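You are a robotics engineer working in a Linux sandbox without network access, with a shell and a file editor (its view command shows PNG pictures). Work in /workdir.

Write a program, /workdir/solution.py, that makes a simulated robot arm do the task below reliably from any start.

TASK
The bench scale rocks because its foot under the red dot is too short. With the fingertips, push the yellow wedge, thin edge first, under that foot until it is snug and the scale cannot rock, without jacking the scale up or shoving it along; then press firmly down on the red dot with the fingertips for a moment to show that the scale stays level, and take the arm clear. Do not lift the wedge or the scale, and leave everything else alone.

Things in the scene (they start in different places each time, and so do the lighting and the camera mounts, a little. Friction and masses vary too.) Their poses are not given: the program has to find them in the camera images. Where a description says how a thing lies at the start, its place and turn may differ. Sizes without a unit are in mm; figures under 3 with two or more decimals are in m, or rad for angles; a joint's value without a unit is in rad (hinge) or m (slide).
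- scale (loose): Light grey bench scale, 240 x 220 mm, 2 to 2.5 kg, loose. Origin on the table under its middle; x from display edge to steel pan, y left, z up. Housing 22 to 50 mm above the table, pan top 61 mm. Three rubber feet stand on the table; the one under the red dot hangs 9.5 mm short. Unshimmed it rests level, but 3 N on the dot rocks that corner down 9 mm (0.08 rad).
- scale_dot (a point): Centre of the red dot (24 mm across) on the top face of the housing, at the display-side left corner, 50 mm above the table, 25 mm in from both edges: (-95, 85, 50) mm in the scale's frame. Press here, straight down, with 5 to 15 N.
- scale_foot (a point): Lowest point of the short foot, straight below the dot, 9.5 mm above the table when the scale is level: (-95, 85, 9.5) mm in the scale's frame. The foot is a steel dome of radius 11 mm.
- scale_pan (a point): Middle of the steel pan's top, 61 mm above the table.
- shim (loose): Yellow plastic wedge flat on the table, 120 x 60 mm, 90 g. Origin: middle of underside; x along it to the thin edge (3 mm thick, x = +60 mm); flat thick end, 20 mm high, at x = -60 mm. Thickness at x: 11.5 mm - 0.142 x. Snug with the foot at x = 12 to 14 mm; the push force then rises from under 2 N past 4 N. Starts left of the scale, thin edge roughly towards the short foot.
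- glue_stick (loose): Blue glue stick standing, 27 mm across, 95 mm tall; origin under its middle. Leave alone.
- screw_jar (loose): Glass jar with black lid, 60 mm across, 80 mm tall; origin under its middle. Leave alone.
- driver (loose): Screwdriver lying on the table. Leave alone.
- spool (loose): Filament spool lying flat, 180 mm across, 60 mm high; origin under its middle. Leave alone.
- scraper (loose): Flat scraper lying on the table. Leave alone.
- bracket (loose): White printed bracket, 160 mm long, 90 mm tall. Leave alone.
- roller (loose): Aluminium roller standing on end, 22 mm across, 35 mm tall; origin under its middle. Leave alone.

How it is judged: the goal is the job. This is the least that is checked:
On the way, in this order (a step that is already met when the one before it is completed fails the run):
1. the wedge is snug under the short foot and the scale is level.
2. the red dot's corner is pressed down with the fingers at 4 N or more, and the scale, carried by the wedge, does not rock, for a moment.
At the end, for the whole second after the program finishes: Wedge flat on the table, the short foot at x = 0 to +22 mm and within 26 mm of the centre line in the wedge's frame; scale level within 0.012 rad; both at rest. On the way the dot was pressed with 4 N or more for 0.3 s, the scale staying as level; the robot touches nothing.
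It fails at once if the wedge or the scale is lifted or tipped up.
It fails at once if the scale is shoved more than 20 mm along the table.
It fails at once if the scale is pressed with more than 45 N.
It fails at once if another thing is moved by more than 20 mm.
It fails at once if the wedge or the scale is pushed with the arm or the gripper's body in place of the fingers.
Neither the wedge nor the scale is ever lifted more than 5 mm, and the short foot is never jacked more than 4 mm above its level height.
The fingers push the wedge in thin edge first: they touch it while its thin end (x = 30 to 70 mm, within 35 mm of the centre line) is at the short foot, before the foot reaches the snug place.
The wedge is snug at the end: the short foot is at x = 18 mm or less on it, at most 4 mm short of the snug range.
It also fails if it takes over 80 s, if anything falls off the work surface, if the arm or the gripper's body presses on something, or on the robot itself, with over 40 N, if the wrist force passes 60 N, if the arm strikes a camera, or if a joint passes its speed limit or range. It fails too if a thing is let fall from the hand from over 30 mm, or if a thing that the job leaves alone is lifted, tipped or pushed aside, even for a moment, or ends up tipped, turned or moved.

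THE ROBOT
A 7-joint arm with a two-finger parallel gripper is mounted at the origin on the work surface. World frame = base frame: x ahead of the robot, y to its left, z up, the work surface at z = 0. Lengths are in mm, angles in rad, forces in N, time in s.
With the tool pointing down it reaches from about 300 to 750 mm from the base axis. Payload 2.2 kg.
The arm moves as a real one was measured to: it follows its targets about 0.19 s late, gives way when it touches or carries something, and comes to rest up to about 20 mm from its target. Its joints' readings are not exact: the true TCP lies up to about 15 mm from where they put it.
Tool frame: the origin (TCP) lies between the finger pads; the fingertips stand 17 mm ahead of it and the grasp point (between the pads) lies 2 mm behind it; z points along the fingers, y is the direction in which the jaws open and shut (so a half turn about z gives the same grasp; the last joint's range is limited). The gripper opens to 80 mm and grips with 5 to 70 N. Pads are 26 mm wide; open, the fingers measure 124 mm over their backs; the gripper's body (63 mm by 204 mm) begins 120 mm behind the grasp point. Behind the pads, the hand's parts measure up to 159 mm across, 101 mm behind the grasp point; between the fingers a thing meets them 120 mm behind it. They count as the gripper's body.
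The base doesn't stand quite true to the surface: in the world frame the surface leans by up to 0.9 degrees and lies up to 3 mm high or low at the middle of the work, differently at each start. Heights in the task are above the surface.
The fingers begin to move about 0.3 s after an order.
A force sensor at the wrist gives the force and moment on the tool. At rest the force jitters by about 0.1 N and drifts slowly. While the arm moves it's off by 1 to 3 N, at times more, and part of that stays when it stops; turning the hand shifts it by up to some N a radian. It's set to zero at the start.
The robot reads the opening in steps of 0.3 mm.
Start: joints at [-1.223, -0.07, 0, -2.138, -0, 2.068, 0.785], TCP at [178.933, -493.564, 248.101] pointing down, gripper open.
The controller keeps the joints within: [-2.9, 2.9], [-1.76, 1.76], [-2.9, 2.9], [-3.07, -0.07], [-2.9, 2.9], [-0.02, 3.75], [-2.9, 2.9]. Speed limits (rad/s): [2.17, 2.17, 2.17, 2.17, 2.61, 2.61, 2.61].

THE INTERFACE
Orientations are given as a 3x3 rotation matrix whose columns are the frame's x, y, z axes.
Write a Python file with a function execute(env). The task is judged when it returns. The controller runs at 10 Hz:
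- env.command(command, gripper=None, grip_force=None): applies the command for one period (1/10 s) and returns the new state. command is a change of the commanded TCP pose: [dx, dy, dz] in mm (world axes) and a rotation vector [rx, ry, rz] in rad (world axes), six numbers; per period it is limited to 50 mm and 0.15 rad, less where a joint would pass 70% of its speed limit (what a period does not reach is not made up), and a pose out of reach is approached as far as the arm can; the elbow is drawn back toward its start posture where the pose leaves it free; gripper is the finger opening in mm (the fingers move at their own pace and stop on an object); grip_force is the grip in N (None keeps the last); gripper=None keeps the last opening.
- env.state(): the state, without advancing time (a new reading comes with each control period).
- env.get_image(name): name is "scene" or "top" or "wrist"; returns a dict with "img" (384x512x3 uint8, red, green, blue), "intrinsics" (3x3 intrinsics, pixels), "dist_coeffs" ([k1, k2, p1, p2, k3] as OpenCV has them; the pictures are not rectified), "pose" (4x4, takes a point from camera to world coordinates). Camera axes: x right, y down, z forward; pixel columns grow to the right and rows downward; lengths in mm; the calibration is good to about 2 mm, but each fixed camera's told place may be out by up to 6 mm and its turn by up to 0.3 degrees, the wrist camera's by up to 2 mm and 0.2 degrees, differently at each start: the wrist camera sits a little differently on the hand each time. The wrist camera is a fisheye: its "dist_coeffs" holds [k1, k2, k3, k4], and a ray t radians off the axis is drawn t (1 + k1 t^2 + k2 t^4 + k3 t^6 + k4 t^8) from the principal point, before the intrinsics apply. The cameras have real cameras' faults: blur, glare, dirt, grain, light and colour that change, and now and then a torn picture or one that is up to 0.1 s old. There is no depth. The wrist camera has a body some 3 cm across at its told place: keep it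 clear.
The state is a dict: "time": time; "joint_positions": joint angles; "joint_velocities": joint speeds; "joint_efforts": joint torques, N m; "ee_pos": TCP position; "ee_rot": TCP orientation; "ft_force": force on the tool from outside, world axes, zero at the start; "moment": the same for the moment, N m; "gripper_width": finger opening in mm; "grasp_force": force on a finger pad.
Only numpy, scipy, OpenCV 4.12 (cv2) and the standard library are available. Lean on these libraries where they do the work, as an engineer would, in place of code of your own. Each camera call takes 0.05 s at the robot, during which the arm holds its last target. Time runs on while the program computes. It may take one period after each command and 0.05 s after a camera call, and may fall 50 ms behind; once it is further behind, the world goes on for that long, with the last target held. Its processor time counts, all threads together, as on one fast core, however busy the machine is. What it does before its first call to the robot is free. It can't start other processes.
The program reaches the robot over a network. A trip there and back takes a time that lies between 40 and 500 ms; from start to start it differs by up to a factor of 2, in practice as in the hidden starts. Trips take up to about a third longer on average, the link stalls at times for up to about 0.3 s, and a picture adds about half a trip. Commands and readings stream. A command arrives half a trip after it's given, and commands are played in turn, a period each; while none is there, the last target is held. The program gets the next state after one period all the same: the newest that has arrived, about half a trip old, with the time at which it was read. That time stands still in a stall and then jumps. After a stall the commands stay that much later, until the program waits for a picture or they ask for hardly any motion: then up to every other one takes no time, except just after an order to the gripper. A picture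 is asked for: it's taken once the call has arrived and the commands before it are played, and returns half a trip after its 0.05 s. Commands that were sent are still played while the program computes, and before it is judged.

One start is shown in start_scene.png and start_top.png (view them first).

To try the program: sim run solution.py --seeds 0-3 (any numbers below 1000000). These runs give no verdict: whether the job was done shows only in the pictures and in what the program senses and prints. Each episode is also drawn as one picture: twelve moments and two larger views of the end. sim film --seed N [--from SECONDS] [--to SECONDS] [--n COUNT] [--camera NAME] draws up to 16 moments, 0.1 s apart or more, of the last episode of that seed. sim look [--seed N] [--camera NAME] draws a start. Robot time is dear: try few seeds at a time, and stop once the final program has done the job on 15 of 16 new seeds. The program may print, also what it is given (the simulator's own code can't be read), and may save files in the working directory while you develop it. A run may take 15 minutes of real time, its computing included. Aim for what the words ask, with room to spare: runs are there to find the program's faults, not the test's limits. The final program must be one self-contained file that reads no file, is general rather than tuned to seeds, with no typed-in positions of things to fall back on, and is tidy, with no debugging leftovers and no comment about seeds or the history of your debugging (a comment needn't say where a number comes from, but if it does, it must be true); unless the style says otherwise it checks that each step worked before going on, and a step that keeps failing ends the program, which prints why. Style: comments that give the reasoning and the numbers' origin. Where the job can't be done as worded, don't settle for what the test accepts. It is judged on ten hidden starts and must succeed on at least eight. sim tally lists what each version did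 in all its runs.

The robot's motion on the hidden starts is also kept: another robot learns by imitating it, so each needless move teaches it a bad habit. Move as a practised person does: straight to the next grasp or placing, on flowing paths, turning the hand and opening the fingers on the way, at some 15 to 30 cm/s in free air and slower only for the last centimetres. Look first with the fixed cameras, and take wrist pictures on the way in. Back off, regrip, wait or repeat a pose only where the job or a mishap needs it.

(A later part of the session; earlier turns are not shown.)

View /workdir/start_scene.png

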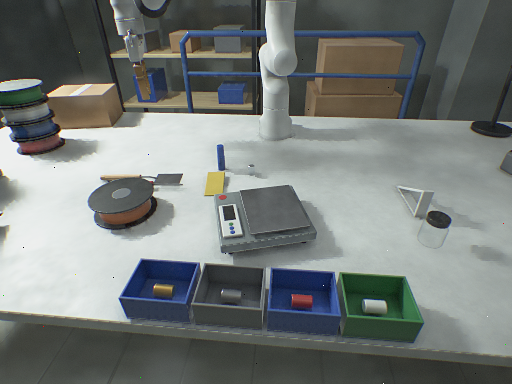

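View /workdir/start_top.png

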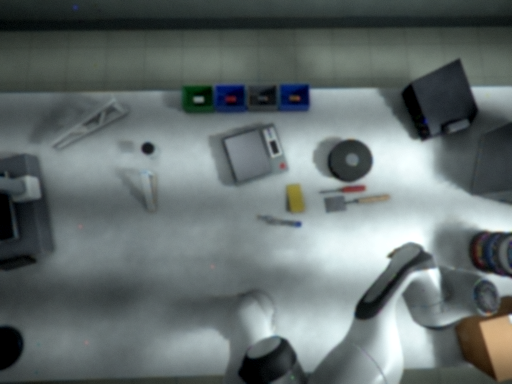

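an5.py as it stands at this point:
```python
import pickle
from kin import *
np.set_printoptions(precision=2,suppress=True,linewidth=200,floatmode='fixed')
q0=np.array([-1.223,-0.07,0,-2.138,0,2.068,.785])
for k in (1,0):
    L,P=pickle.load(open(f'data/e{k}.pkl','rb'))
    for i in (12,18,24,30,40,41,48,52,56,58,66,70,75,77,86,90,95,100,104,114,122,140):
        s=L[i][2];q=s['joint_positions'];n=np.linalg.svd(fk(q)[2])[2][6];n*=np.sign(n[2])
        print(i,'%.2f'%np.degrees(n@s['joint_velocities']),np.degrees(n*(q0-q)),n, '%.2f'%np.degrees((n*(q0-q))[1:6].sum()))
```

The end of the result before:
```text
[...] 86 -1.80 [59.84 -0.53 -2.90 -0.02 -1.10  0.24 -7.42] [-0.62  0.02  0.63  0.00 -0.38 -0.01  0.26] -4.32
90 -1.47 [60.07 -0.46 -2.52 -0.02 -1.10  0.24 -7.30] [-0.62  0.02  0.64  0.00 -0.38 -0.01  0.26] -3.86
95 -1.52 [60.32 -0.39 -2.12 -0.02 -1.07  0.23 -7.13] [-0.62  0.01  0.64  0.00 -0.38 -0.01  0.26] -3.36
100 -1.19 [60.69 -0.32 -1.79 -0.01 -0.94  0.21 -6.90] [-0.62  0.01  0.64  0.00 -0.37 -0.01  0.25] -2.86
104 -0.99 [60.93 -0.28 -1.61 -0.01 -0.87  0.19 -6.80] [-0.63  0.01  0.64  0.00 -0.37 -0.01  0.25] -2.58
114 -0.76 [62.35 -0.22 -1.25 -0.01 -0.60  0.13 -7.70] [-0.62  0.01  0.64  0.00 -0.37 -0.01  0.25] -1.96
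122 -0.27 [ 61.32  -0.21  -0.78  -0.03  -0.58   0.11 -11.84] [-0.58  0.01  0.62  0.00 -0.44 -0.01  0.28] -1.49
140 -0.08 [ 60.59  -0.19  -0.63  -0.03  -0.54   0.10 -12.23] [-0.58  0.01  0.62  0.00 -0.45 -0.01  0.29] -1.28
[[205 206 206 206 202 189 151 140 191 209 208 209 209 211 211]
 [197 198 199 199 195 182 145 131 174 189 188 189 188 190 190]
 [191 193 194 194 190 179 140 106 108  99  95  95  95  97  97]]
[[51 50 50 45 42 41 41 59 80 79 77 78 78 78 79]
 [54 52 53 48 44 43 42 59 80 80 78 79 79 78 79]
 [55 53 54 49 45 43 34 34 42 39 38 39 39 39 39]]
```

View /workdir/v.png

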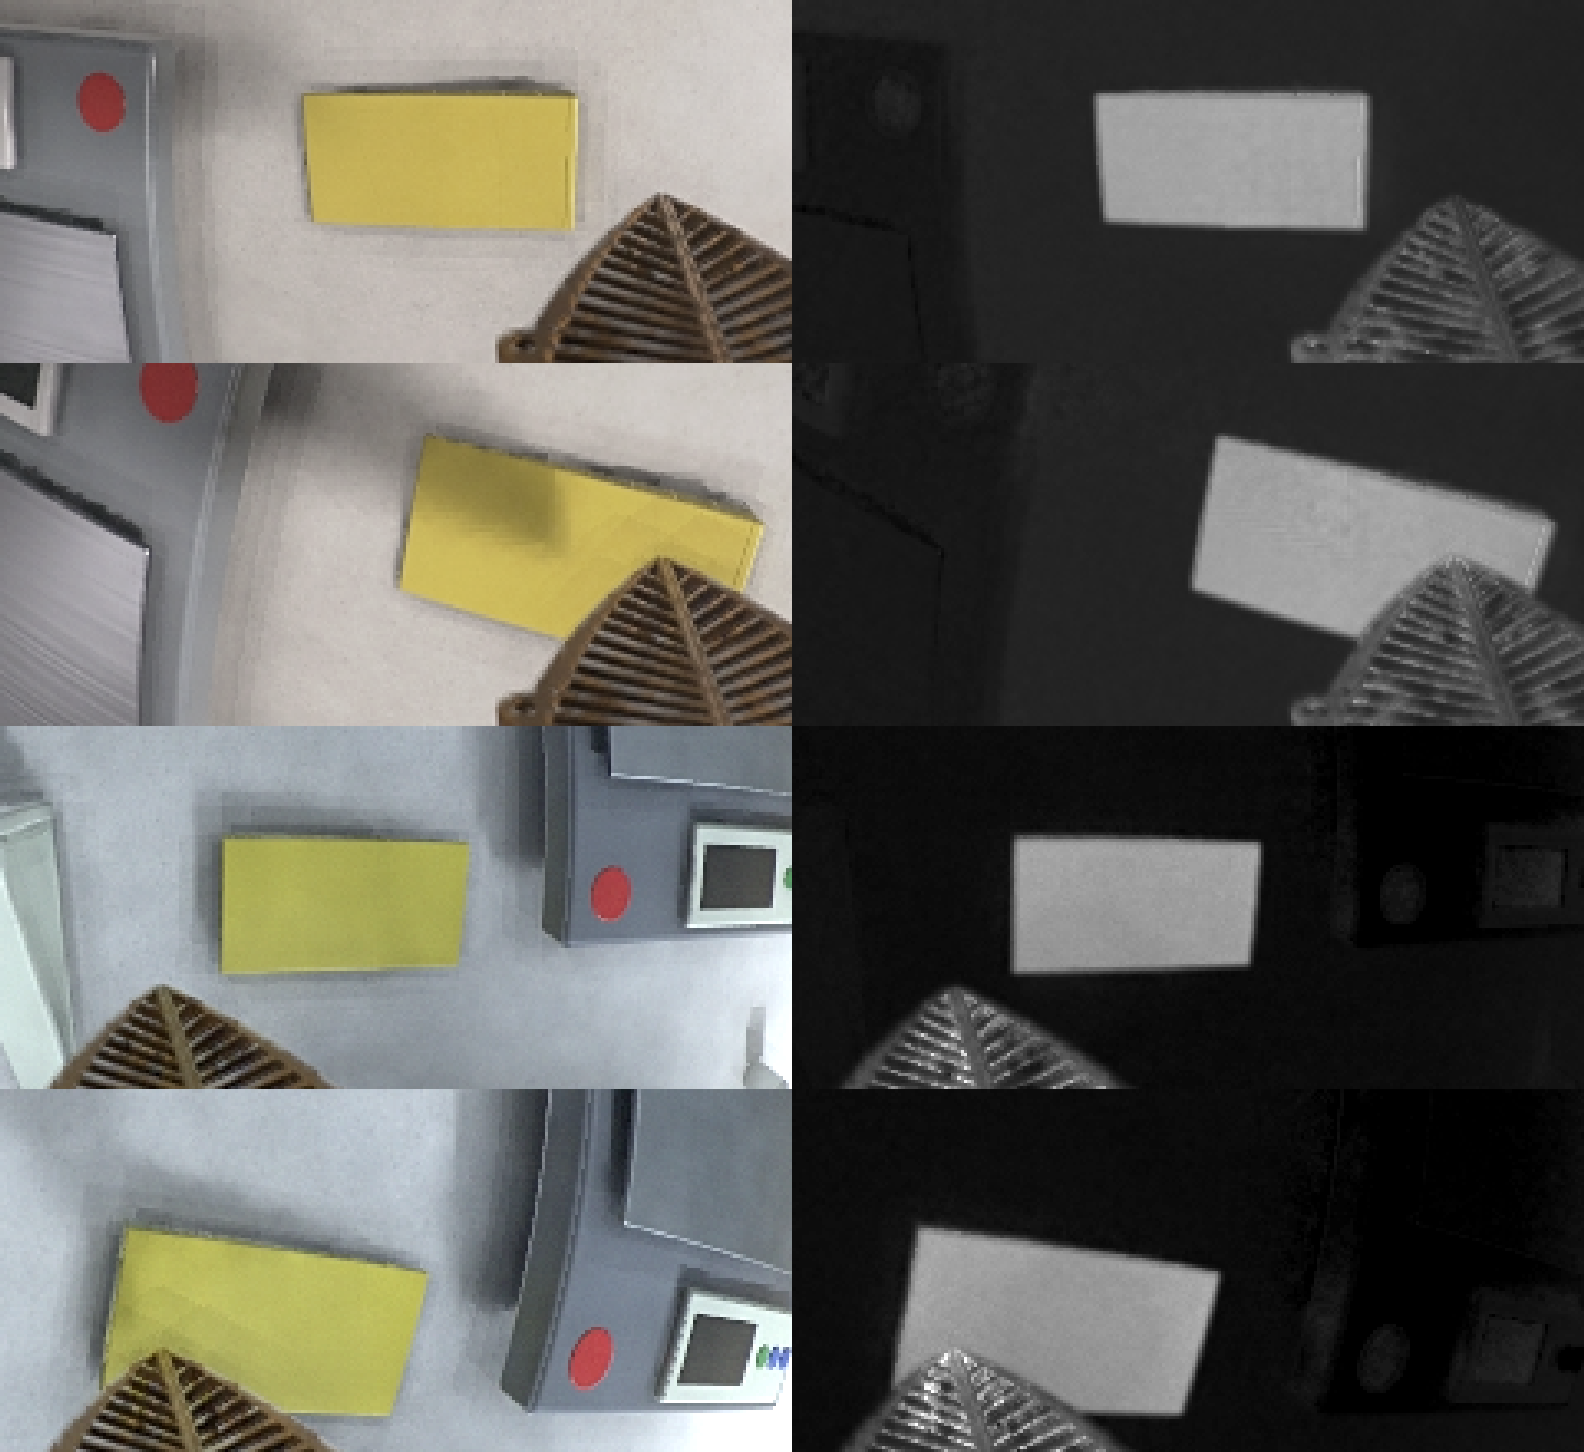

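```bash
cd /workdir; cat > solution.py <<'E'
"""Shim the bench scale's short foot with the wedge, then press the red dot.

The shut fingers form a slim chisel. Its 26 mm wide back pushes the wedge's thick end along a
line, which steers the wedge, and it needs little room among the things standing behind it.

  1. The fixed cameras find the wedge and the dot roughly.
  2. One wrist picture on the way in gives them, and the table's height, in the arm's own
     coordinates, so that the errors of the joint readings drop out.
  3. The fingers land behind the wedge and push it along an arc that brings the foot onto its
     centre line. A picture before the last two centimetres corrects the aim.
  4. The push ends when the force says snug; a picture confirms where the foot is.
  5. The fingers press the dot, check that the corner does not sink, and leave.

Units: mm, rad, N, s.
"""
from collections import deque
from dataclasses import dataclass

import cv2
import numpy as np
from scipy.ndimage import map_coordinates
from scipy.optimize import brentq, least_squares
from scipy.spatial.transform import Rotation

UP = np.array([0.0, 0.0, 1.0])
PERIOD = 0.1

# From the task's description.
HALF_LENGTH, HALF_WIDTH, THICK, THIN = 60.0, 30.0, 20.0, 3.0
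DOT_HEIGHT, DOT_DIAMETER, FOOT_HEIGHT = 50.0, 24.0, 9.5
SNUG_X = 13.0           # the foot's place along the wedge when snug
TIP_AHEAD = 17.0        # fingertips ahead of the TCP
START_POSITION = np.array([178.933, -493.564, 248.101])
START_JOINTS = np.array([-1.223, -0.07, 0.0, -2.138, 0.0, 2.068, 0.785])


class Failure(Exception):
    """A step did not work and cannot be put right."""


def heading(yaw):
    return np.array([np.cos(yaw), np.sin(yaw), 0.0])


def wrap(angle):
    return (angle + np.pi) % (2 * np.pi) - np.pi


# ---------------------------------------------------------------- seeing

class View:
    """One picture, white-balanced on the table, with its camera's geometry."""

    def __init__(self, picture, fisheye=False):
        self.lens = cv2.fisheye if fisheye else cv2
        self.K = np.asarray(picture["intrinsics"], float)
        self.D = np.asarray(picture["dist_coeffs"], float)
        pose = np.asarray(picture["pose"], float)
        self.R, self.eye = pose[:3, :3], pose[:3, 3]
        rgb = picture["img"].astype(np.float32)
        # The middle of every picture is mostly grey table and scale.
        rgb /= np.maximum(np.median(rgb[100:250:3, 110:400:3].reshape(-1, 3), axis=0), 1)
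        r, g, b = cv2.split(rgb)
        # Differences are linear in a pixel's coverage, so they place edges without bias.
        self.yellow_level, self.red_level = (r + g) / 2 - b, r - (g + b) / 2
        # Ratios ignore shadows, so they tell what a thing is.
        r, g, b = cv2.split(np.log(cv2.GaussianBlur(rgb, (0, 0), 0.8) + 0.06))
        self.yellow, self.red = np.minimum(r, g) - b, r - np.maximum(g, b)

    def project(self, points):
        local = (np.reshape(points, (-1, 1, 3)) - self.eye) @ self.R
        return self.lens.projectPoints(local, np.zeros(3), np.zeros(3), self.K, self.D)[0][:, 0]

    def hit(self, pixels, origin, normal=UP):
        """Where the pixels' rays meet a plane."""
        flat = self.lens.undistortPoints(np.reshape(pixels, (-1, 1, 2)).astype(float), self.K, self.D)
        rays = np.c_[flat[:, 0], np.ones(len(flat))] @ self.R.T
        return self.eye + rays * (((origin - self.eye) @ normal) / (rays @ normal))[:, None]


@dataclass
class Layout:
    """The wedge's frame (which also gives the table's plane) and the dot's centre."""
    origin: np.ndarray
    yaw: float
    slope: np.ndarray       # the table's rise per mm of x and y
    dot: np.ndarray

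    @property
    def axes(self):
        normal = np.r_[-self.slope, 1.0]
        along = heading(self.yaw) + UP * (self.slope @ heading(self.yaw)[:2])
        axes = np.column_stack([along, np.cross(normal, along), normal])
        return axes / np.linalg.norm(axes, axis=0)

    def world(self, points):
        return self.origin + np.asarray(points, float) @ self.axes.T

    def local(self, points):
        return (points - self.origin) @ self.axes

    @property
    def foot(self):
        """The short foot's x and y in the wedge's frame: it is straight below the dot."""
        return self.local(self.dot)[:2]
E
cat > part2.py <<'E'


def blobs(colour, threshold):
    """Pixels (column, row) of each patch of a colour, cut at half the patch's own strength."""
    count, labels, stats, _ = cv2.connectedComponentsWithStats((colour > threshold).astype(np.uint8))
    for label in range(1, count):
        x, y, w, h, area = stats[label]
        if area >= 6:
            values = np.where(labels[y:y + h, x:x + w] == label, colour[y:y + h, x:x + w], 0)
            strength = np.percentile(values[values > 0], 85)
            yield np.argwhere(values > strength / 2)[:, ::-1] + (x, y)


def shape_of(points):
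    """Middle, long axis and (width, length) of the rectangle with the points' moments."""
    variances, axes = np.linalg.eigh(np.cov(points[:, :2].T))
    return points.mean(axis=0), axes[:, 1], np.sqrt(12 * np.maximum(variances, 0))


def find_wedges(view):
    """Yellow patches within reach that could be the wedge, the best match in size first."""
    found = []
    for pixels in blobs(view.yellow, 0.22):
        if len(pixels) > 60:
            middle, axis, size = shape_of(view.hit(pixels, UP * (THICK + THIN) / 2))
            misfit = np.abs(size - (2 * HALF_WIDTH, 2 * HALF_LENGTH)).sum()
            if 250 < np.hypot(*middle[:2]) < 850 and misfit < 70:
                found.append((misfit, middle, axis))
    return [(middle, axis) for _, middle, axis in sorted(found, key=lambda item: item[0])]


def find_dots(view, origin, normal=UP, threshold=0.2):
    """Centres of the red patches that have the dot's size and shape in the given plane."""
    found = []
    for pixels in blobs(view.red, threshold):
        if len(pixels) >= 6:
            middle, _, size = shape_of(view.hit(pixels, origin, normal))
            if 0.55 * DOT_DIAMETER < size[0] and size[1] < 1.6 * DOT_DIAMETER:
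                found.append(middle)
    return found


def survey(top, scene):
    """Rough layout. The top camera sees the whole wedge; the sharper scene camera sees the dot
    better. The dot lies beyond the thin edge, which tells the wedge's two ends apart."""
    for middle, axis in find_wedges(top) + find_wedges(scene):
        for view, threshold in ((scene, 0.2), (top, 0.12)):
            for dot in find_dots(view, UP * DOT_HEIGHT, threshold=threshold):
                along = axis * np.sign(axis @ (dot - middle)[:2])
                layout = Layout(middle * (1, 1, 0), np.arctan2(along[1], along[0]), np.zeros(2), dot)
                if HALF_LENGTH < layout.foot[0] < 190 and abs(layout.foot[1]) < 90:
                    return layout
    return None


WEDGE_CORNERS = np.array([(x, y, z) for x, top in ((-HALF_LENGTH, THICK), (HALF_LENGTH, THIN))
                          for y in (-HALF_WIDTH, HALF_WIDTH) for z in (0.0, top)])
# The shut fingers and the hand as they stand in every wrist picture, with a few pixels' margin.
HAND_OUTLINE = np.array([(279, 200), (305, 212), (350, 240), (386, 280), (386, 384), (214, 384),
                         (214, 280), (226, 244), (256, 213)], np.float32)


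def outline(view, layout):
    """Points (wedge frame) along the wedge's visible outline, and their outward image normals."""
    local = (layout.world(WEDGE_CORNERS) - view.eye) @ view.R
    hull = WEDGE_CORNERS[cv2.convexHull((local[:, :2] / local[:, 2:]).astype(np.float32),
                                        returnPoints=False)[:, 0]]
    points, tangents = [], []
    for a, b in zip(hull, np.roll(hull, -1, axis=0)):
        length = np.linalg.norm(b - a)
        if length > 2 * THICK:
            points += [a + (b - a) * s / length for s in np.arange(5, length - 4, 2.5)]
            tangents += [(b - a) / length] * (len(points) - len(tangents))
    points = np.array(points)
    pixels = view.project(layout.world(points))
    normals = (view.project(layout.world(points + tangents)) - pixels) @ [[0, -1], [1, 0]]
    normals /= np.linalg.norm(normals, axis=1, keepdims=True)
    # The housing hides whatever is seen past a circle of 40 mm about the dot (its corner is
    # 35 mm away) or past the tangent to that circle, whichever way the scale is turned.
    eye = layout.local(view.eye)
    passing = points + (eye - points) * ((DOT_HEIGHT - points[:, 2]) / (eye[2] - points[:, 2]))[:, None]
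    free = np.maximum(points[:, 0], passing[:, 0]) < layout.foot[0] - 32
    free &= [cv2.pointPolygonTest(HAND_OUTLINE, (float(u), float(v)), False) < 0 for u, v in pixels]
    return points[free], pixels[free], normals[free]


def find_edges(view, pixels, normals, reach):
    """Offsets along the normals at which yellow falls to half, and whether each edge is clear."""
    steps = np.arange(-reach - 3, reach + 3.1, 0.5)
    probes = pixels[:, None] + normals[:, None] * steps[:, None]
    level, colour = (map_coordinates(image, [probes[..., 1], probes[..., 0]], order=1)
                     for image in (view.yellow_level, view.yellow))
    offsets, clear = np.zeros(len(pixels)), np.zeros(len(pixels), bool)
    for i, (line, tint) in enumerate(zip(level, colour)):
        k = 6 + np.argmax((tint[:-8] - tint[8:])[2:-2])
        inside, outside = line[k - 6:k - 3].mean(), line[k + 4:k + 7].mean()
        if tint[k - 4] - tint[k + 4] > 0.2 and inside > outside:
            covered = np.clip((line[k - 4:k + 5] - outside) / (inside - outside), 0, 1)
            offsets[i], clear[i] = steps[k - 4] + 0.5 * (covered.sum() - 0.5), True
    return offsets, clear


def refine(view, guess, height_sd, slope_sd, reaches=(12, 4, 3)):
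    """Fit the wedge's outline in a wrist picture, then find the dot. The wedge's known size
    gives its distance and so the table's height. Returns None for a picture that does not fit."""
    def layout_of(x):
        return Layout(x[:3], x[3], x[4:], guess.dot)

    start = np.r_[guess.origin, guess.yaw, guess.slope]
    prior_sd = np.array([30, 30, height_sd, 0.5, slope_sd, slope_sd])
    x = start
    for reach in reaches:
        points, pixels, normals = outline(view, layout_of(x))
        offsets, clear = find_edges(view, pixels, normals, reach)
        if clear.sum() < 15:
            return None
        points, normals = points[clear], normals[clear]
        edges = pixels[clear] + normals * offsets[clear, None]

        def residuals(x):
            # Neighbouring points share their errors, so each counts as one of 1 pixel.
            gaps = ((view.project(layout_of(x).world(points)) - edges) * normals).sum(axis=1)
            return np.r_[gaps / (1 + (gaps / (0.3 * reach)) ** 2) ** 0.25, (x - start) / prior_sd]

        fit = least_squares(residuals, x, x_scale=[1, 1, 1, 0.01, 0.01, 0.01], max_nfev=8, xtol=1e-5)
        x = fit.x
    layout = layout_of(x)
    layout.dbg = (clear.sum(), len(clear), np.std(fit.fun[:-6]), edges, view.project(layout.world(points)))
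    if np.sum(np.abs(fit.fun[:-6]) < 0.8) < 0.7 * len(clear):
        return None
    dots = find_dots(view, layout.world(UP * DOT_HEIGHT), layout.axes[:, 2])
    if not dots:
        return None
    layout.dot = min(dots, key=lambda dot: np.linalg.norm(dot - guess.dot))
    return layout if np.linalg.norm(layout.dot - guess.dot) < 40 else None
E
cat part2.py >> solution.py
cat > t5.py <<'E'
import pickle,time
from solution import *
np.set_printoptions(precision=2,suppress=True,linewidth=200,floatmode='fixed')
for k in (1,0):
    L,P=pickle.load(open(f'data/e{k}.pkl','rb'))
    t=time.process_time();g=survey(View(P[0][1]),View(P[1][1]));print(g,g.foot,time.process_time()-t)
    for p in P[2:]:
      for ssd in (.001,.012,.1):
        t=time.process_time();l=refine(View(p[1],True),g,10,ssd)
        print(None if l is None else (l.origin,round(l.yaw,3),l.slope*100,l.dot,l.foot,l.dbg[:3]),round(time.process_time()-t,3))
      print()
E
python3 t5.py
```

```text
Layout(origin=array([ 661.88, -105.18,    0.00]), yaw=np.float64(1.9264648298643257), slope=array([0.00, 0.00]), dot=array([637.87,  36.57,  50.00])) [141.24 -26.85] 0.04252996200000014
(array([ 660.90, -114.84,    2.17]), np.float64(1.872), array([-0.00,  0.01]), array([655.21,  29.08,  52.17]), array([139.14, -37.26]), (np.int64(130), 130, np.float64(0.2219073753867523))) 0.045
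(array([ 660.86, -114.86,    1.99]), np.float64(1.87), array([-0.09,  0.68]), array([655.45,  28.67,  52.97]), array([139.07, -37.26]), (np.int64(130), 130, np.float64(0.20983254308621535))) 0.039
(array([ 660.76, -114.92,    1.28]), np.float64(1.863), array([1.52, 5.54]), array([657.35,  25.53,  59.09]), array([138.15, -38.67]), (np.int64(130), 130, np.float64(0.16644260442702807))) 0.045

(array([ 660.64, -115.02,    2.04]), np.float64(1.87), array([0.00, 0.01]), array([654.93,  29.60,  52.05]), array([139.88, -37.16]), (np.int64(131), 131, np.float64(0.30105897482303967))) 0.058
(array([ 660.59, -115.03,    1.80]), np.float64(1.868), array([0.05, 1.01]), array([655.34,  28.98,  53.24]), array([139.72, -37.31]), (np.int64(131), 131, np.float64(0.2845815542390341))) 0.055
(array([ 660.73, -115.03,    1.73]), np.float64(1.861), array([3.75, 6.48]), array([657.96,  25.05,  60.84]), array([137.86, -40.25]), (np.int64(132), 132, np.float64(0.20088672800579593))) 0.06

(array([ 659.56, -113.91,    2.61]), np.float64(1.865), array([0.01, 0.01]), array([653.75,  30.75,  52.62]), array([140.15, -36.32]), (np.int64(105), 105, np.float64(0.34325189252104743))) 0.055
(array([ 659.68, -113.96,    2.75]), np.float64(1.863), array([0.94, 1.01]), array([654.52,  29.64,  54.15]), array([139.34, -37.06]), (np.int64(105), 105, np.float64(0.3044766497425706))) 0.051
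(array([ 659.91, -114.10,    2.74]), np.float64(1.857), array([3.66, 5.24]), array([657.50,  25.31,  60.06]), array([136.61, -39.55]), (np.int64(105), 105, np.float64(0.2000996984094471))) 0.039

(array([ 659.88, -115.25,    2.71]), np.float64(1.862), array([ 0.01, -0.00]), array([654.89,  28.88,  52.71]), array([139.51, -36.54]), (np.int64(90), 90, np.float64(0.2485539044295977))) 0.034
(array([ 659.93, -115.22,    2.86]), np.float64(1.862), array([0.75, 0.02]), array([654.94,  28.80,  52.85]), array([139.27, -36.98]), (np.int64(90), 90, np.float64(0.22871284021059685))) 0.034
(array([ 660.18, -115.14,    3.20]), np.float64(1.864), array([4.19, 1.70]), array([655.99,  27.26,  55.49]), array([137.75, -39.43]), (np.int64(89), 89, np.float64(0.17643268380688415))) 0.041

(array([ 658.52, -114.96,    1.19]), np.float64(1.873), array([0.01, 0.01]), array([653.20,  29.83,  51.21]), array([139.82, -38.00]), (np.int64(121), 121, np.float64(0.3025269520755353))) 0.042
(array([ 658.41, -114.95,    0.83]), np.float64(1.87), array([0.57, 1.44]), array([654.19,  28.12,  52.86]), array([138.58, -38.57]), (np.int64(118), 118, np.float64(0.25720128438396056))) 0.045
(array([ 658.52, -114.94,    1.01]), np.float64(1.868), array([2.91, 2.79]), array([655.41,  26.00,  54.89]), array([136.62, -40.14]), (np.int64(117), 117, np.float64(0.21482594930354001))) 0.04

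(array([ 657.99, -114.45,    1.23]), np.float64(1.878), array([0.01, 0.02]), array([652.69,  30.67,  51.25]), array([139.94, -38.82]), (np.int64(114), 114, np.float64(0.5545211986644377))) 0.039
(array([ 657.71, -114.45,    0.75]), np.float64(1.871), array([1.00, 1.66]), array([654.05,  28.27,  53.09]), array([138.06, -39.48]), (np.int64(110), 110, np.float64(0.5180088820104567))) 0.038
(array([ 657.82, -114.57,    1.01]), np.float64(1.868), array([3.64, 3.08]), array([655.68,  25.37,  55.31]), array([135.45, -41.13]), (np.int64(110), 110, np.float64(0.48914560290954034))) 0.044

Layout(origin=array([506.79, 279.40,   0.00]), yaw=np.float64(-1.6969668131584705), slope=array([0.00, 0.00]), dot=array([528.17, 151.59,  50.00])) [124.11  37.30] 0.03363066300000006
(array([522.49, 269.93,   0.41]), np.float64(-1.642), array([-0.00, -0.01]), array([531.15, 151.78,  50.42]), array([117.25,  17.03]), (np.int64(132), 132, np.float64(0.11246271334984266))) 0.043
(array([522.43, 269.87,   0.11]), np.float64(-1.641), array([-0.10, -0.59]), array([531.22, 152.03,  50.79]), array([117.24,  16.99]), (np.int64(132), 132, np.float64(0.09287418181998586))) 0.045
(array([522.27, 269.72,  -0.80]), np.float64(-1.638), array([ 0.26, -2.25]), array([531.43, 152.75,  51.87]), array([117.24,  17.22]), (np.int64(132), 132, np.float64(0.0659090215001678))) 0.058

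(array([521.85, 269.32,  -0.86]), np.float64(-1.641), array([-0.00, -0.01]), array([530.71, 150.57,  49.15]), array([117.83,  17.19]), (np.int64(132), 132, np.float64(0.18849635841433035))) 0.051
(array([521.79, 269.34,  -1.12]), np.float64(-1.64), array([ 0.04, -0.81]), array([530.87, 151.07,  49.84]), array([117.77,  17.23]), (np.int64(132), 132, np.float64(0.17149139041913497))) 0.058
(array([521.53, 269.09,  -2.62]), np.float64(-1.634), array([ 2.82, -4.44]), array([531.56, 153.25,  52.88]), array([117.23,  18.88]), (np.int64(132), 132, np.float64(0.08289142831474249))) 0.05

(array([520.48, 269.35,  -0.43]), np.float64(-1.631), array([ 0.00, -0.01]), array([529.65, 150.17,  49.58]), array([118.43,  16.28]), (np.int64(122), 122, np.float64(0.3043228411681077))) 0.049
(array([520.40, 269.38,  -0.87]), np.float64(-1.629), array([ 0.47, -1.34]), array([530.04, 151.34,  50.76]), array([117.95,  16.72]), (np.int64(122), 122, np.float64(0.2567212806413565))) 0.041
(array([520.14, 269.25,  -2.03]), np.float64(-1.623), array([ 2.54, -4.50]), array([530.95, 154.07,  53.50]), array([116.77,  18.19]), (np.int64(119), 119, np.float64(0.15586470214830975))) 0.049

(array([520.24, 269.10,  -0.19]), np.float64(-1.629), array([0.00, 0.00]), array([529.92, 150.49,  49.81]), array([117.85,  16.56]), (np.int64(94), 94, np.float64(0.18997759259259067))) 0.052
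(array([520.27, 269.11,  -0.07]), np.float64(-1.629), array([0.35, 0.10]), array([529.93, 150.51,  49.84]), array([117.77,  16.73]), (np.int64(94), 94, np.float64(0.1863385999890961))) 0.049
(array([520.70, 269.44,   2.20]), np.float64(-1.632), array([2.90, 2.91]), array([529.67, 149.64,  49.03]), array([117.53,  17.66]), (np.int64(94), 94, np.float64(0.15212034094795385))) 0.057

(array([520.08, 268.14,  -2.01]), np.float64(-1.63), array([ 0.00, -0.02]), array([529.39, 147.54,  48.01]), array([119.85,  16.43]), (np.int64(127), 127, np.float64(0.3554199409754595))) 0.056
(array([519.93, 267.91,  -2.67]), np.float64(-1.628), array([ 0.23, -1.47]), array([529.79, 149.05,  49.10]), array([118.85,  16.74]), (np.int64(127), 127, np.float64(0.2815609210585361))) 0.053
(array([519.73, 267.63,  -3.34]), np.float64(-1.624), array([ 0.84, -2.78]), array([530.13, 150.33,  50.02]), array([117.99,  17.15]), (np.int64(127), 127, np.float64(0.2644733038883834))) 0.058

(array([519.28, 268.74,  -1.38]), np.float64(-1.625), array([ 0.01, -0.03]), array([528.96, 146.88,  48.66]), array([121.18,  16.25]), (np.int64(122), 122, np.float64(0.41607479483032567))) 0.05
(array([518.97, 268.14,  -2.43]), np.float64(-1.62), array([ 0.79, -2.18]), array([529.70, 149.70,  50.25]), array([118.87,  16.97]), (np.int64(122), 122, np.float64(0.267477841825753))) 0.058
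(array([518.87, 267.99,  -2.74]), np.float64(-1.617), array([ 2.41, -3.35]), array([530.27, 151.87,  51.47]), array([117.17,  18.00]), (np.int64(122), 122, np.float64(0.22070285249172727))) 0.05
```

```bash
cd /workdir; cat > t6.py <<'E'
import pickle,time,solution
from solution import *
np.set_printoptions(precision=2,suppress=True,linewidth=200,floatmode='fixed')
ims=[]
for k,zt in ((1,5.5),(0,3)):
    L,P=pickle.load(open(f'data/e{k}.pkl','rb'))
    g=survey(View(P[0][1]),View(P[1][1]));g.origin[2]=zt
    for i,p in enumerate(P[2:]):
        v=View(p[1],True);l=refine(v,g,0.001,1e-5)
        pts,px,n=outline(v,l);o,c=find_edges(v,px,n,3)
        mm=np.linalg.norm(l.origin-v.eye)/197
        out={}
        for name,m in dict(thick=pts[:,0]==-60,thin=pts[:,0]==60,Lr=(pts[:,1]==30)&(pts[:,0]<0),Lf=(pts[:,1]==30)&(pts[:,0]>0),Rr=(pts[:,1]==-30)&(pts[:,0]<0),Rf=(pts[:,1]==-30)&(pts[:,0]>0)).items():
            m=m&c
            if m.any(): out[name]='%.2f(z%.0f)'%(np.median(o[m])*mm,pts[m,2].mean())
        print(k,i,l.local(v.eye),out)
        if i in (2,5):
            c0=px.mean(0).astype(int);im=p[1]['img'][c0[1]-40:c0[1]+40,c0[0]-70:c0[0]+70,::-1];im=cv2.convertScaleAbs(im,alpha=220/np.percentile(im,95))
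            im=cv2.resize(im,None,fx=6,fy=6,interpolation=cv2.INTER_CUBIC)
            for q in v.project(l.world(WEDGE_CORNERS)): cv2.circle(im,tuple(((q-c0+(70,40)+.5)*6).astype(int)),2,(255,0,0),-1)
            ims.append(im)
cv2.imwrite('v.png',np.vstack([np.hstack(ims[:2]),np.hstack(ims[2:])]))
E
python3 t6.py
```

View /workdir/v.png

```text
1 0 [ -2.03 -71.36 289.56] {'thick': '-0.45(z20)', 'thin': '-0.38(z3)', 'Lr': '-0.77(z15)', 'Lf': '-0.55(z8)', 'Rr': '-1.00(z0)', 'Rf': '-0.38(z0)'}
1 1 [ -2.32 -78.67 285.29] {'thick': '-0.33(z20)', 'thin': '-0.28(z3)', 'Lr': '-1.00(z15)', 'Lf': '-0.71(z8)', 'Rr': '-1.01(z0)', 'Rf': '-0.46(z0)'}
1 2 [ -3.91 -82.00 218.28] {'thick': '-0.45(z20)', 'thin': '-0.14(z3)', 'Lr': '-1.28(z13)', 'Lf': '-0.76(z8)', 'Rr': '-0.46(z0)', 'Rf': '-0.29(z0)'}
1 3 [ 20.32 -74.10 224.69] {'thick': '-0.75(z20)', 'thin': '-0.07(z3)', 'Lf': '-0.86(z7)', 'Rr': '-0.09(z0)', 'Rf': '-0.25(z0)'}
1 4 [-60.40 -81.87 217.79] {'thick': '-0.88(z0)', 'thin': '-0.59(z3)', 'Lr': '-0.98(z14)', 'Lf': '-1.03(z8)', 'Rr': '-0.92(z0)', 'Rf': '-0.51(z0)'}
Traceback (most recent call last):
  File "/workdir/t6.py", line 10, in <module>
    pts,px,n=outline(v,l);o,c=find_edges(v,px,n,3)
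             ~~~~~~~^^^^^
  File "/workdir/solution.py", line 170, in outline
    local = (layout.world(WEDGE_CORNERS) - view.eye) @ view.R
             ^^^^^^^^^^^^
AttributeError: 'NoneType' object has no attribute 'world'
```

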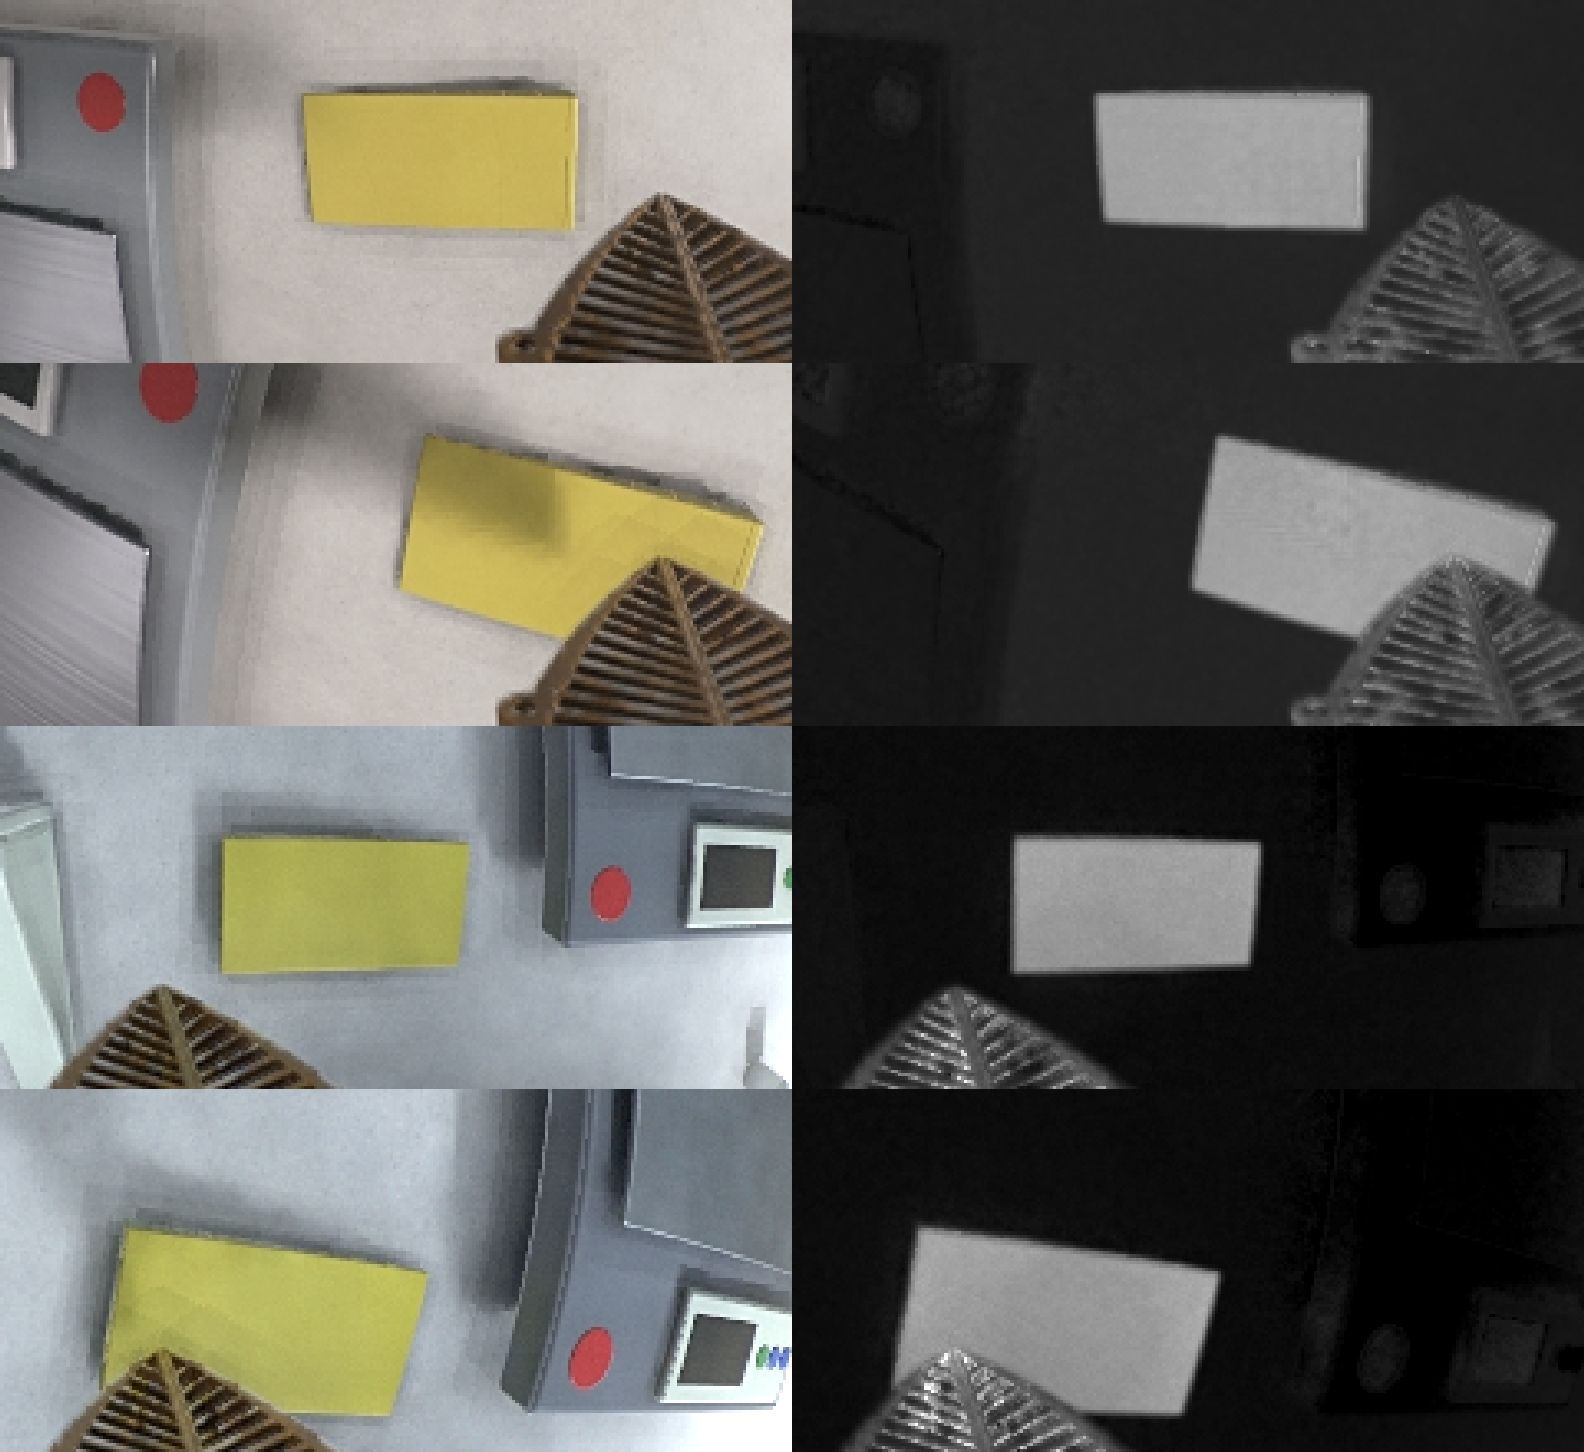

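```bash
cd /workdir; sed -i 's/v=View(p\[1\],True);l=refine(v,g,0.001,1e-5)/v=View(p[1],True);l=refine(v,g,0.001,1e-5)\n        if l is None: l=refine(v,g,10,1e-5)/' t6.py; python3 t6.py
```

View /workdir/v.png

```text
1 0 [ -2.03 -71.36 289.56] {'thick': '-0.45(z20)', 'thin': '-0.38(z3)', 'Lr': '-0.77(z15)', 'Lf': '-0.55(z8)', 'Rr': '-1.00(z0)', 'Rf': '-0.38(z0)'}
1 1 [ -2.32 -78.67 285.29] {'thick': '-0.33(z20)', 'thin': '-0.28(z3)', 'Lr': '-1.00(z15)', 'Lf': '-0.71(z8)', 'Rr': '-1.01(z0)', 'Rf': '-0.46(z0)'}
1 2 [ -3.91 -82.00 218.28] {'thick': '-0.45(z20)', 'thin': '-0.14(z3)', 'Lr': '-1.28(z13)', 'Lf': '-0.76(z8)', 'Rr': '-0.46(z0)', 'Rf': '-0.29(z0)'}
1 3 [ 20.32 -74.10 224.69] {'thick': '-0.75(z20)', 'thin': '-0.07(z3)', 'Lf': '-0.86(z7)', 'Rr': '-0.09(z0)', 'Rf': '-0.25(z0)'}
1 4 [-60.40 -81.87 217.79] {'thick': '-0.88(z0)', 'thin': '-0.59(z3)', 'Lr': '-0.98(z14)', 'Lf': '-1.03(z8)', 'Rr': '-0.92(z0)', 'Rf': '-0.51(z0)'}
1 5 [-61.45 -81.62 187.35] {'thick': '0.42(z0)', 'thin': '0.37(z3)', 'Lr': '-0.22(z14)', 'Lf': '-0.42(z8)', 'Rr': '-1.17(z0)', 'Rf': '-0.29(z0)'}
0 0 [-53.80  52.21 302.15] {'thick': '-0.25(z20)', 'thin': '-0.33(z3)', 'Lr': '-0.47(z0)', 'Lf': '-0.32(z0)', 'Rr': '-0.50(z15)', 'Rf': '-0.31(z8)'}
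0 1 [-64.84  60.90 296.55] {'thick': '-0.39(z0)', 'thin': '-0.44(z3)', 'Lr': '-0.87(z0)', 'Lf': '-0.49(z0)', 'Rr': '-0.78(z15)', 'Rf': '-0.56(z8)'}
0 2 [-65.42  65.80 229.12] {'thick': '-0.42(z0)', 'thin': '-0.54(z3)', 'Lr': '-0.50(z0)', 'Lf': '-0.41(z0)', 'Rr': '-1.50(z14)', 'Rf': '-0.75(z8)'}
0 3 [-74.52  61.15 224.27] {'thick': '-0.89(z0)', 'thin': '-0.78(z3)', 'Lr': '-0.09(z0)', 'Lf': '-0.15(z0)', 'Rf': '-0.60(z5)'}
0 4 [-125.19   66.25  221.21] {'thick': '-0.60(z0)', 'thin': '-0.69(z3)', 'Lr': '-0.72(z0)', 'Lf': '-0.55(z0)', 'Rr': '-1.55(z15)', 'Rf': '-0.87(z8)'}
0 5 [-123.07   66.85  182.93] {'thick': '-0.57(z0)', 'thin': '-0.57(z3)', 'Lr': '-0.66(z0)', 'Lf': '-0.38(z0)', 'Rr': '-2.18(z14)', 'Rf': '-1.15(z8)'}
```

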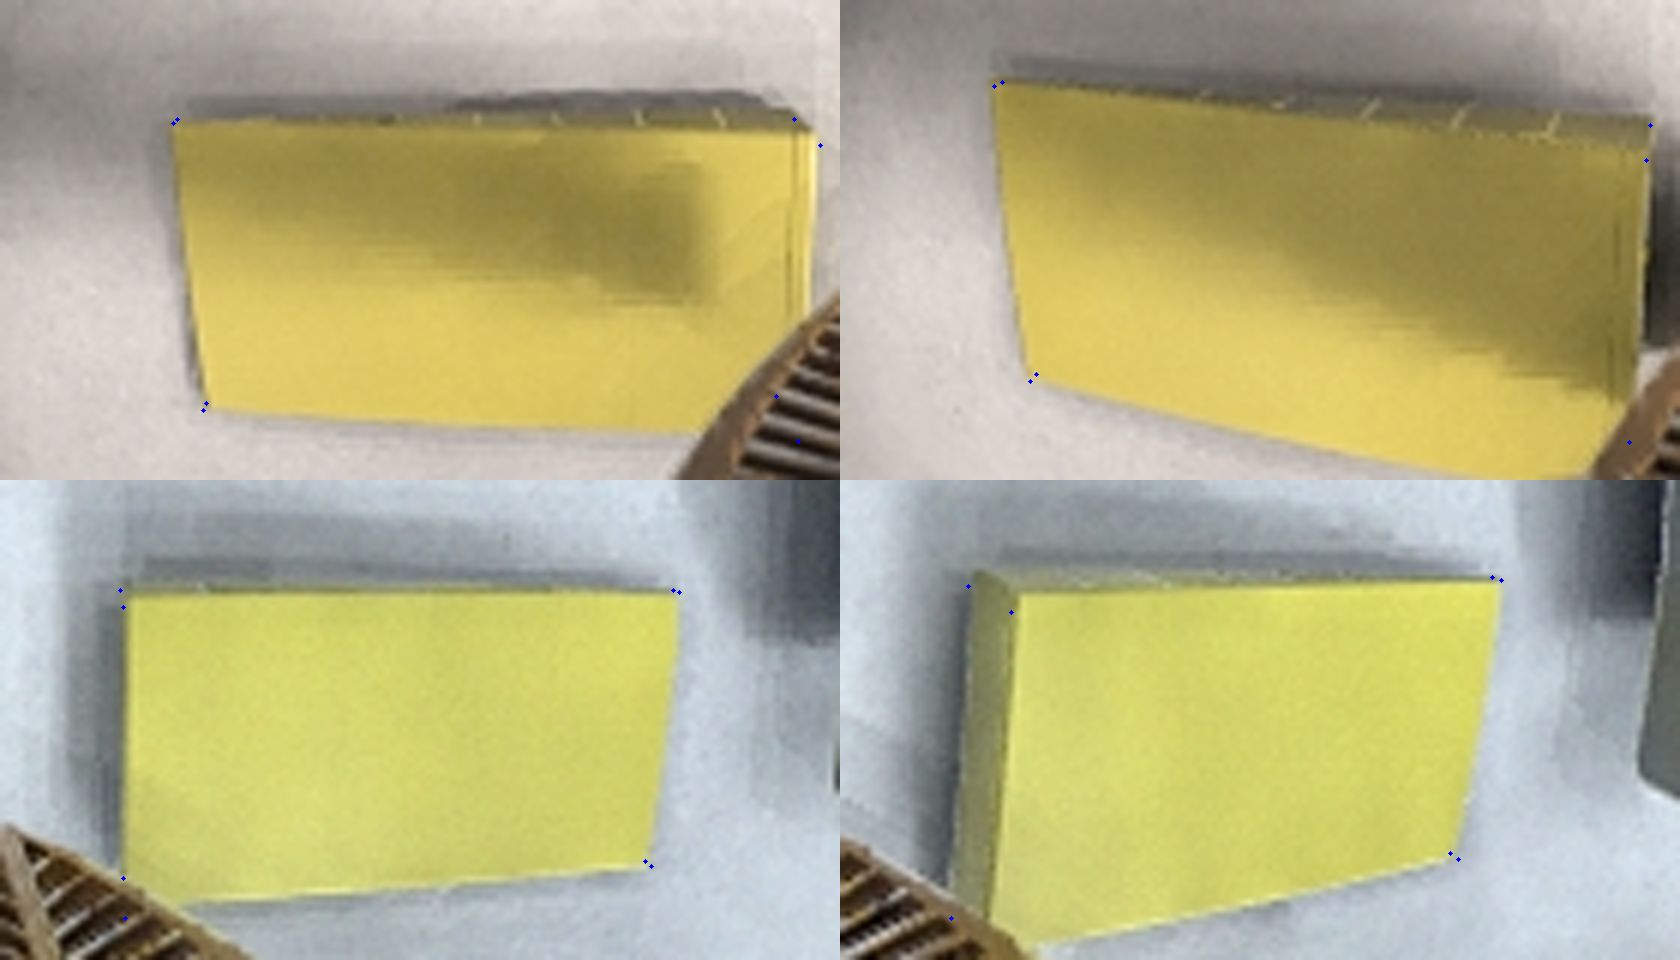

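```bash
cd /workdir; python3 - <<'E'
s=open('solution.py').read()
s=s.replace("self.yellow_level, self.red_level = (r + g) / 2 - b, r - (g + b) / 2","self.yellow_level = (r + g - 2 * b) / (r + g + 0.06)")
open('solution.py','w').write(s)
E
python3 t6.py; sed -i 's/for ssd in (.001,.012,.1)/for ssd in (.012,)/; s/      print()//' t5.py; python3 t5.py
```

```text
1 0 [ -2.39 -71.04 289.56] {'thick': '-0.47(z20)', 'thin': '-0.38(z3)', 'Lr': '-0.31(z15)', 'Lf': '-0.25(z8)', 'Rr': '-0.40(z0)', 'Rf': '-0.01(z0)'}
1 1 [ -2.64 -78.26 285.29] {'thick': '-0.31(z20)', 'thin': '-0.18(z3)', 'Lr': '-0.55(z15)', 'Lf': '-0.30(z8)', 'Rr': '-0.79(z0)', 'Rf': '-0.05(z0)'}
1 2 [ -4.52 -81.61 218.28] {'thick': '-0.31(z20)', 'thin': '-0.14(z3)', 'Lr': '-0.85(z13)', 'Lf': '-0.48(z8)', 'Rr': '-0.43(z0)', 'Rf': '-0.24(z0)'}
1 3 [ 19.66 -73.76 224.69] {'thick': '-0.66(z20)', 'thin': '-0.05(z3)', 'Lf': '-0.50(z7)', 'Rr': '-0.07(z0)', 'Rf': '-0.28(z0)'}
1 4 [-60.36 -81.78 217.79] {'thick': '-0.89(z0)', 'thin': '-0.63(z3)', 'Lr': '-0.78(z14)', 'Lf': '-0.73(z8)', 'Rr': '-0.85(z0)', 'Rf': '-0.40(z0)'}
1 5 [-61.16 -81.34 186.80] {'thick': '0.24(z0)', 'thin': '0.29(z3)', 'Lr': '-0.16(z14)', 'Lf': '-0.34(z8)', 'Rr': '-1.08(z0)', 'Rf': '-0.17(z0)'}
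0 0 [-53.61  52.01 302.15] {'thick': '-0.03(z20)', 'thin': '-0.04(z3)', 'Lr': '-0.13(z0)', 'Lf': '-0.07(z0)', 'Rr': '-0.20(z15)', 'Rf': '-0.05(z8)'}
0 1 [-64.56  60.69 296.55] {'thick': '-0.13(z0)', 'thin': '-0.12(z3)', 'Lr': '-0.61(z0)', 'Lf': '-0.27(z0)', 'Rr': '-0.49(z15)', 'Rf': '-0.33(z8)'}
0 2 [-65.52  65.05 229.12] {'thick': '-0.13(z0)', 'thin': '-0.30(z3)', 'Lr': '-0.50(z0)', 'Lf': '-0.25(z0)', 'Rr': '-0.93(z14)', 'Rf': '-0.46(z8)'}
0 3 [-74.52  60.62 224.27] {'thick': '-0.74(z0)', 'thin': '-0.61(z3)', 'Lr': '-0.05(z0)', 'Lf': '-0.00(z0)', 'Rf': '-0.36(z5)'}
0 4 [-125.22   65.69  221.21] {'thick': '-0.37(z0)', 'thin': '-0.49(z3)', 'Lr': '-0.61(z0)', 'Lf': '-0.44(z0)', 'Rr': '-1.14(z15)', 'Rf': '-0.62(z8)'}
0 5 [-123.09   66.33  182.93] {'thick': '-0.57(z0)', 'thin': '-0.50(z3)', 'Lr': '-0.56(z0)', 'Lf': '-0.35(z0)', 'Rr': '-1.83(z14)', 'Rf': '-0.91(z8)'}
Layout(origin=array([ 661.88, -105.18,    0.00]), yaw=np.float64(1.9264648298643257), slope=array([0.00, 0.00]), dot=array([637.87,  36.57,  50.00])) [141.24 -26.85] 0.05389538100000002
(array([ 661.34, -114.43,    3.23]), np.float64(1.874), array([-0.10,  0.20]), array([655.63,  28.39,  53.53]), array([138.12, -37.19]), (np.int64(130), 130, np.float64(0.1392847771320308))) 0.05
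(array([ 661.31, -114.54,    3.44]), np.float64(1.872), array([-0.05,  0.43]), array([655.62,  28.56,  54.05]), array([138.56, -37.05]), (np.int64(132), 132, np.float64(0.1850780529843778))) 0.05
(array([ 660.14, -113.75,    3.47]), np.float64(1.868), array([0.63, 0.77]), array([654.73,  29.35,  54.55]), array([138.70, -37.12]), (np.int64(105), 105, np.float64(0.24454370576211998))) 0.046
(array([ 660.46, -114.93,    3.50]), np.float64(1.869), array([0.44, 0.03]), array([655.21,  28.41,  53.51]), array([138.50, -37.32]), (np.int64(90), 90, np.float64(0.17622579605180738))) 0.043
(array([ 658.71, -114.86,    1.40]), np.float64(1.868), array([0.34, 1.04]), array([654.20,  28.10,  52.88]), array([138.45, -37.92]), (np.int64(118), 118, np.float64(0.2595085998630816))) 0.051
(array([ 658.33, -114.61,    1.61]), np.float64(1.873), array([0.83, 1.29]), array([654.29,  27.84,  53.42]), array([137.71, -39.08]), (np.int64(110), 110, np.float64(0.5018401326909371))) 0.052
Layout(origin=array([506.79, 279.40,   0.00]), yaw=np.float64(-1.6969668131584705), slope=array([0.00, 0.00]), dot=array([528.17, 151.59,  50.00])) [124.11  37.30] 0.042168288000000054
(array([523.03, 270.41,   2.28]), np.float64(-1.642), array([-0.07, -0.28]), array([531.56, 153.23,  52.61]), array([116.42,  16.87]), (np.int64(132), 132, np.float64(0.09603639795769618))) 0.057
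(array([522.42, 269.90,   0.76]), np.float64(-1.64), array([ 0.02, -0.69]), array([531.27, 152.32,  51.58]), array([117.04,  16.98]), (np.int64(132), 132, np.float64(0.1555450214438016))) 0.057
(array([521.01, 269.90,   0.48]), np.float64(-1.631), array([ 0.41, -1.13]), array([530.40, 152.42,  51.85]), array([117.26,  16.64]), (np.int64(122), 122, np.float64(0.22012172814430922))) 0.056
(array([520.79, 269.47,   0.82]), np.float64(-1.631), array([0.23, 0.15]), array([530.19, 151.41,  50.67]), array([117.21,  16.55]), (np.int64(94), 94, np.float64(0.18821873208623666))) 0.041
(array([520.58, 268.58,  -1.35]), np.float64(-1.629), array([ 0.11, -1.11]), array([530.12, 150.27,  49.98]), array([118.12,  16.48]), (np.int64(127), 127, np.float64(0.24843452125413445))) 0.045
(array([519.49, 268.65,  -1.55]), np.float64(-1.621), array([ 0.68, -1.87]), array([529.94, 150.58,  50.74]), array([118.35,  16.72]), (np.int64(122), 122, np.float64(0.2599817844641951))) 0.041
```

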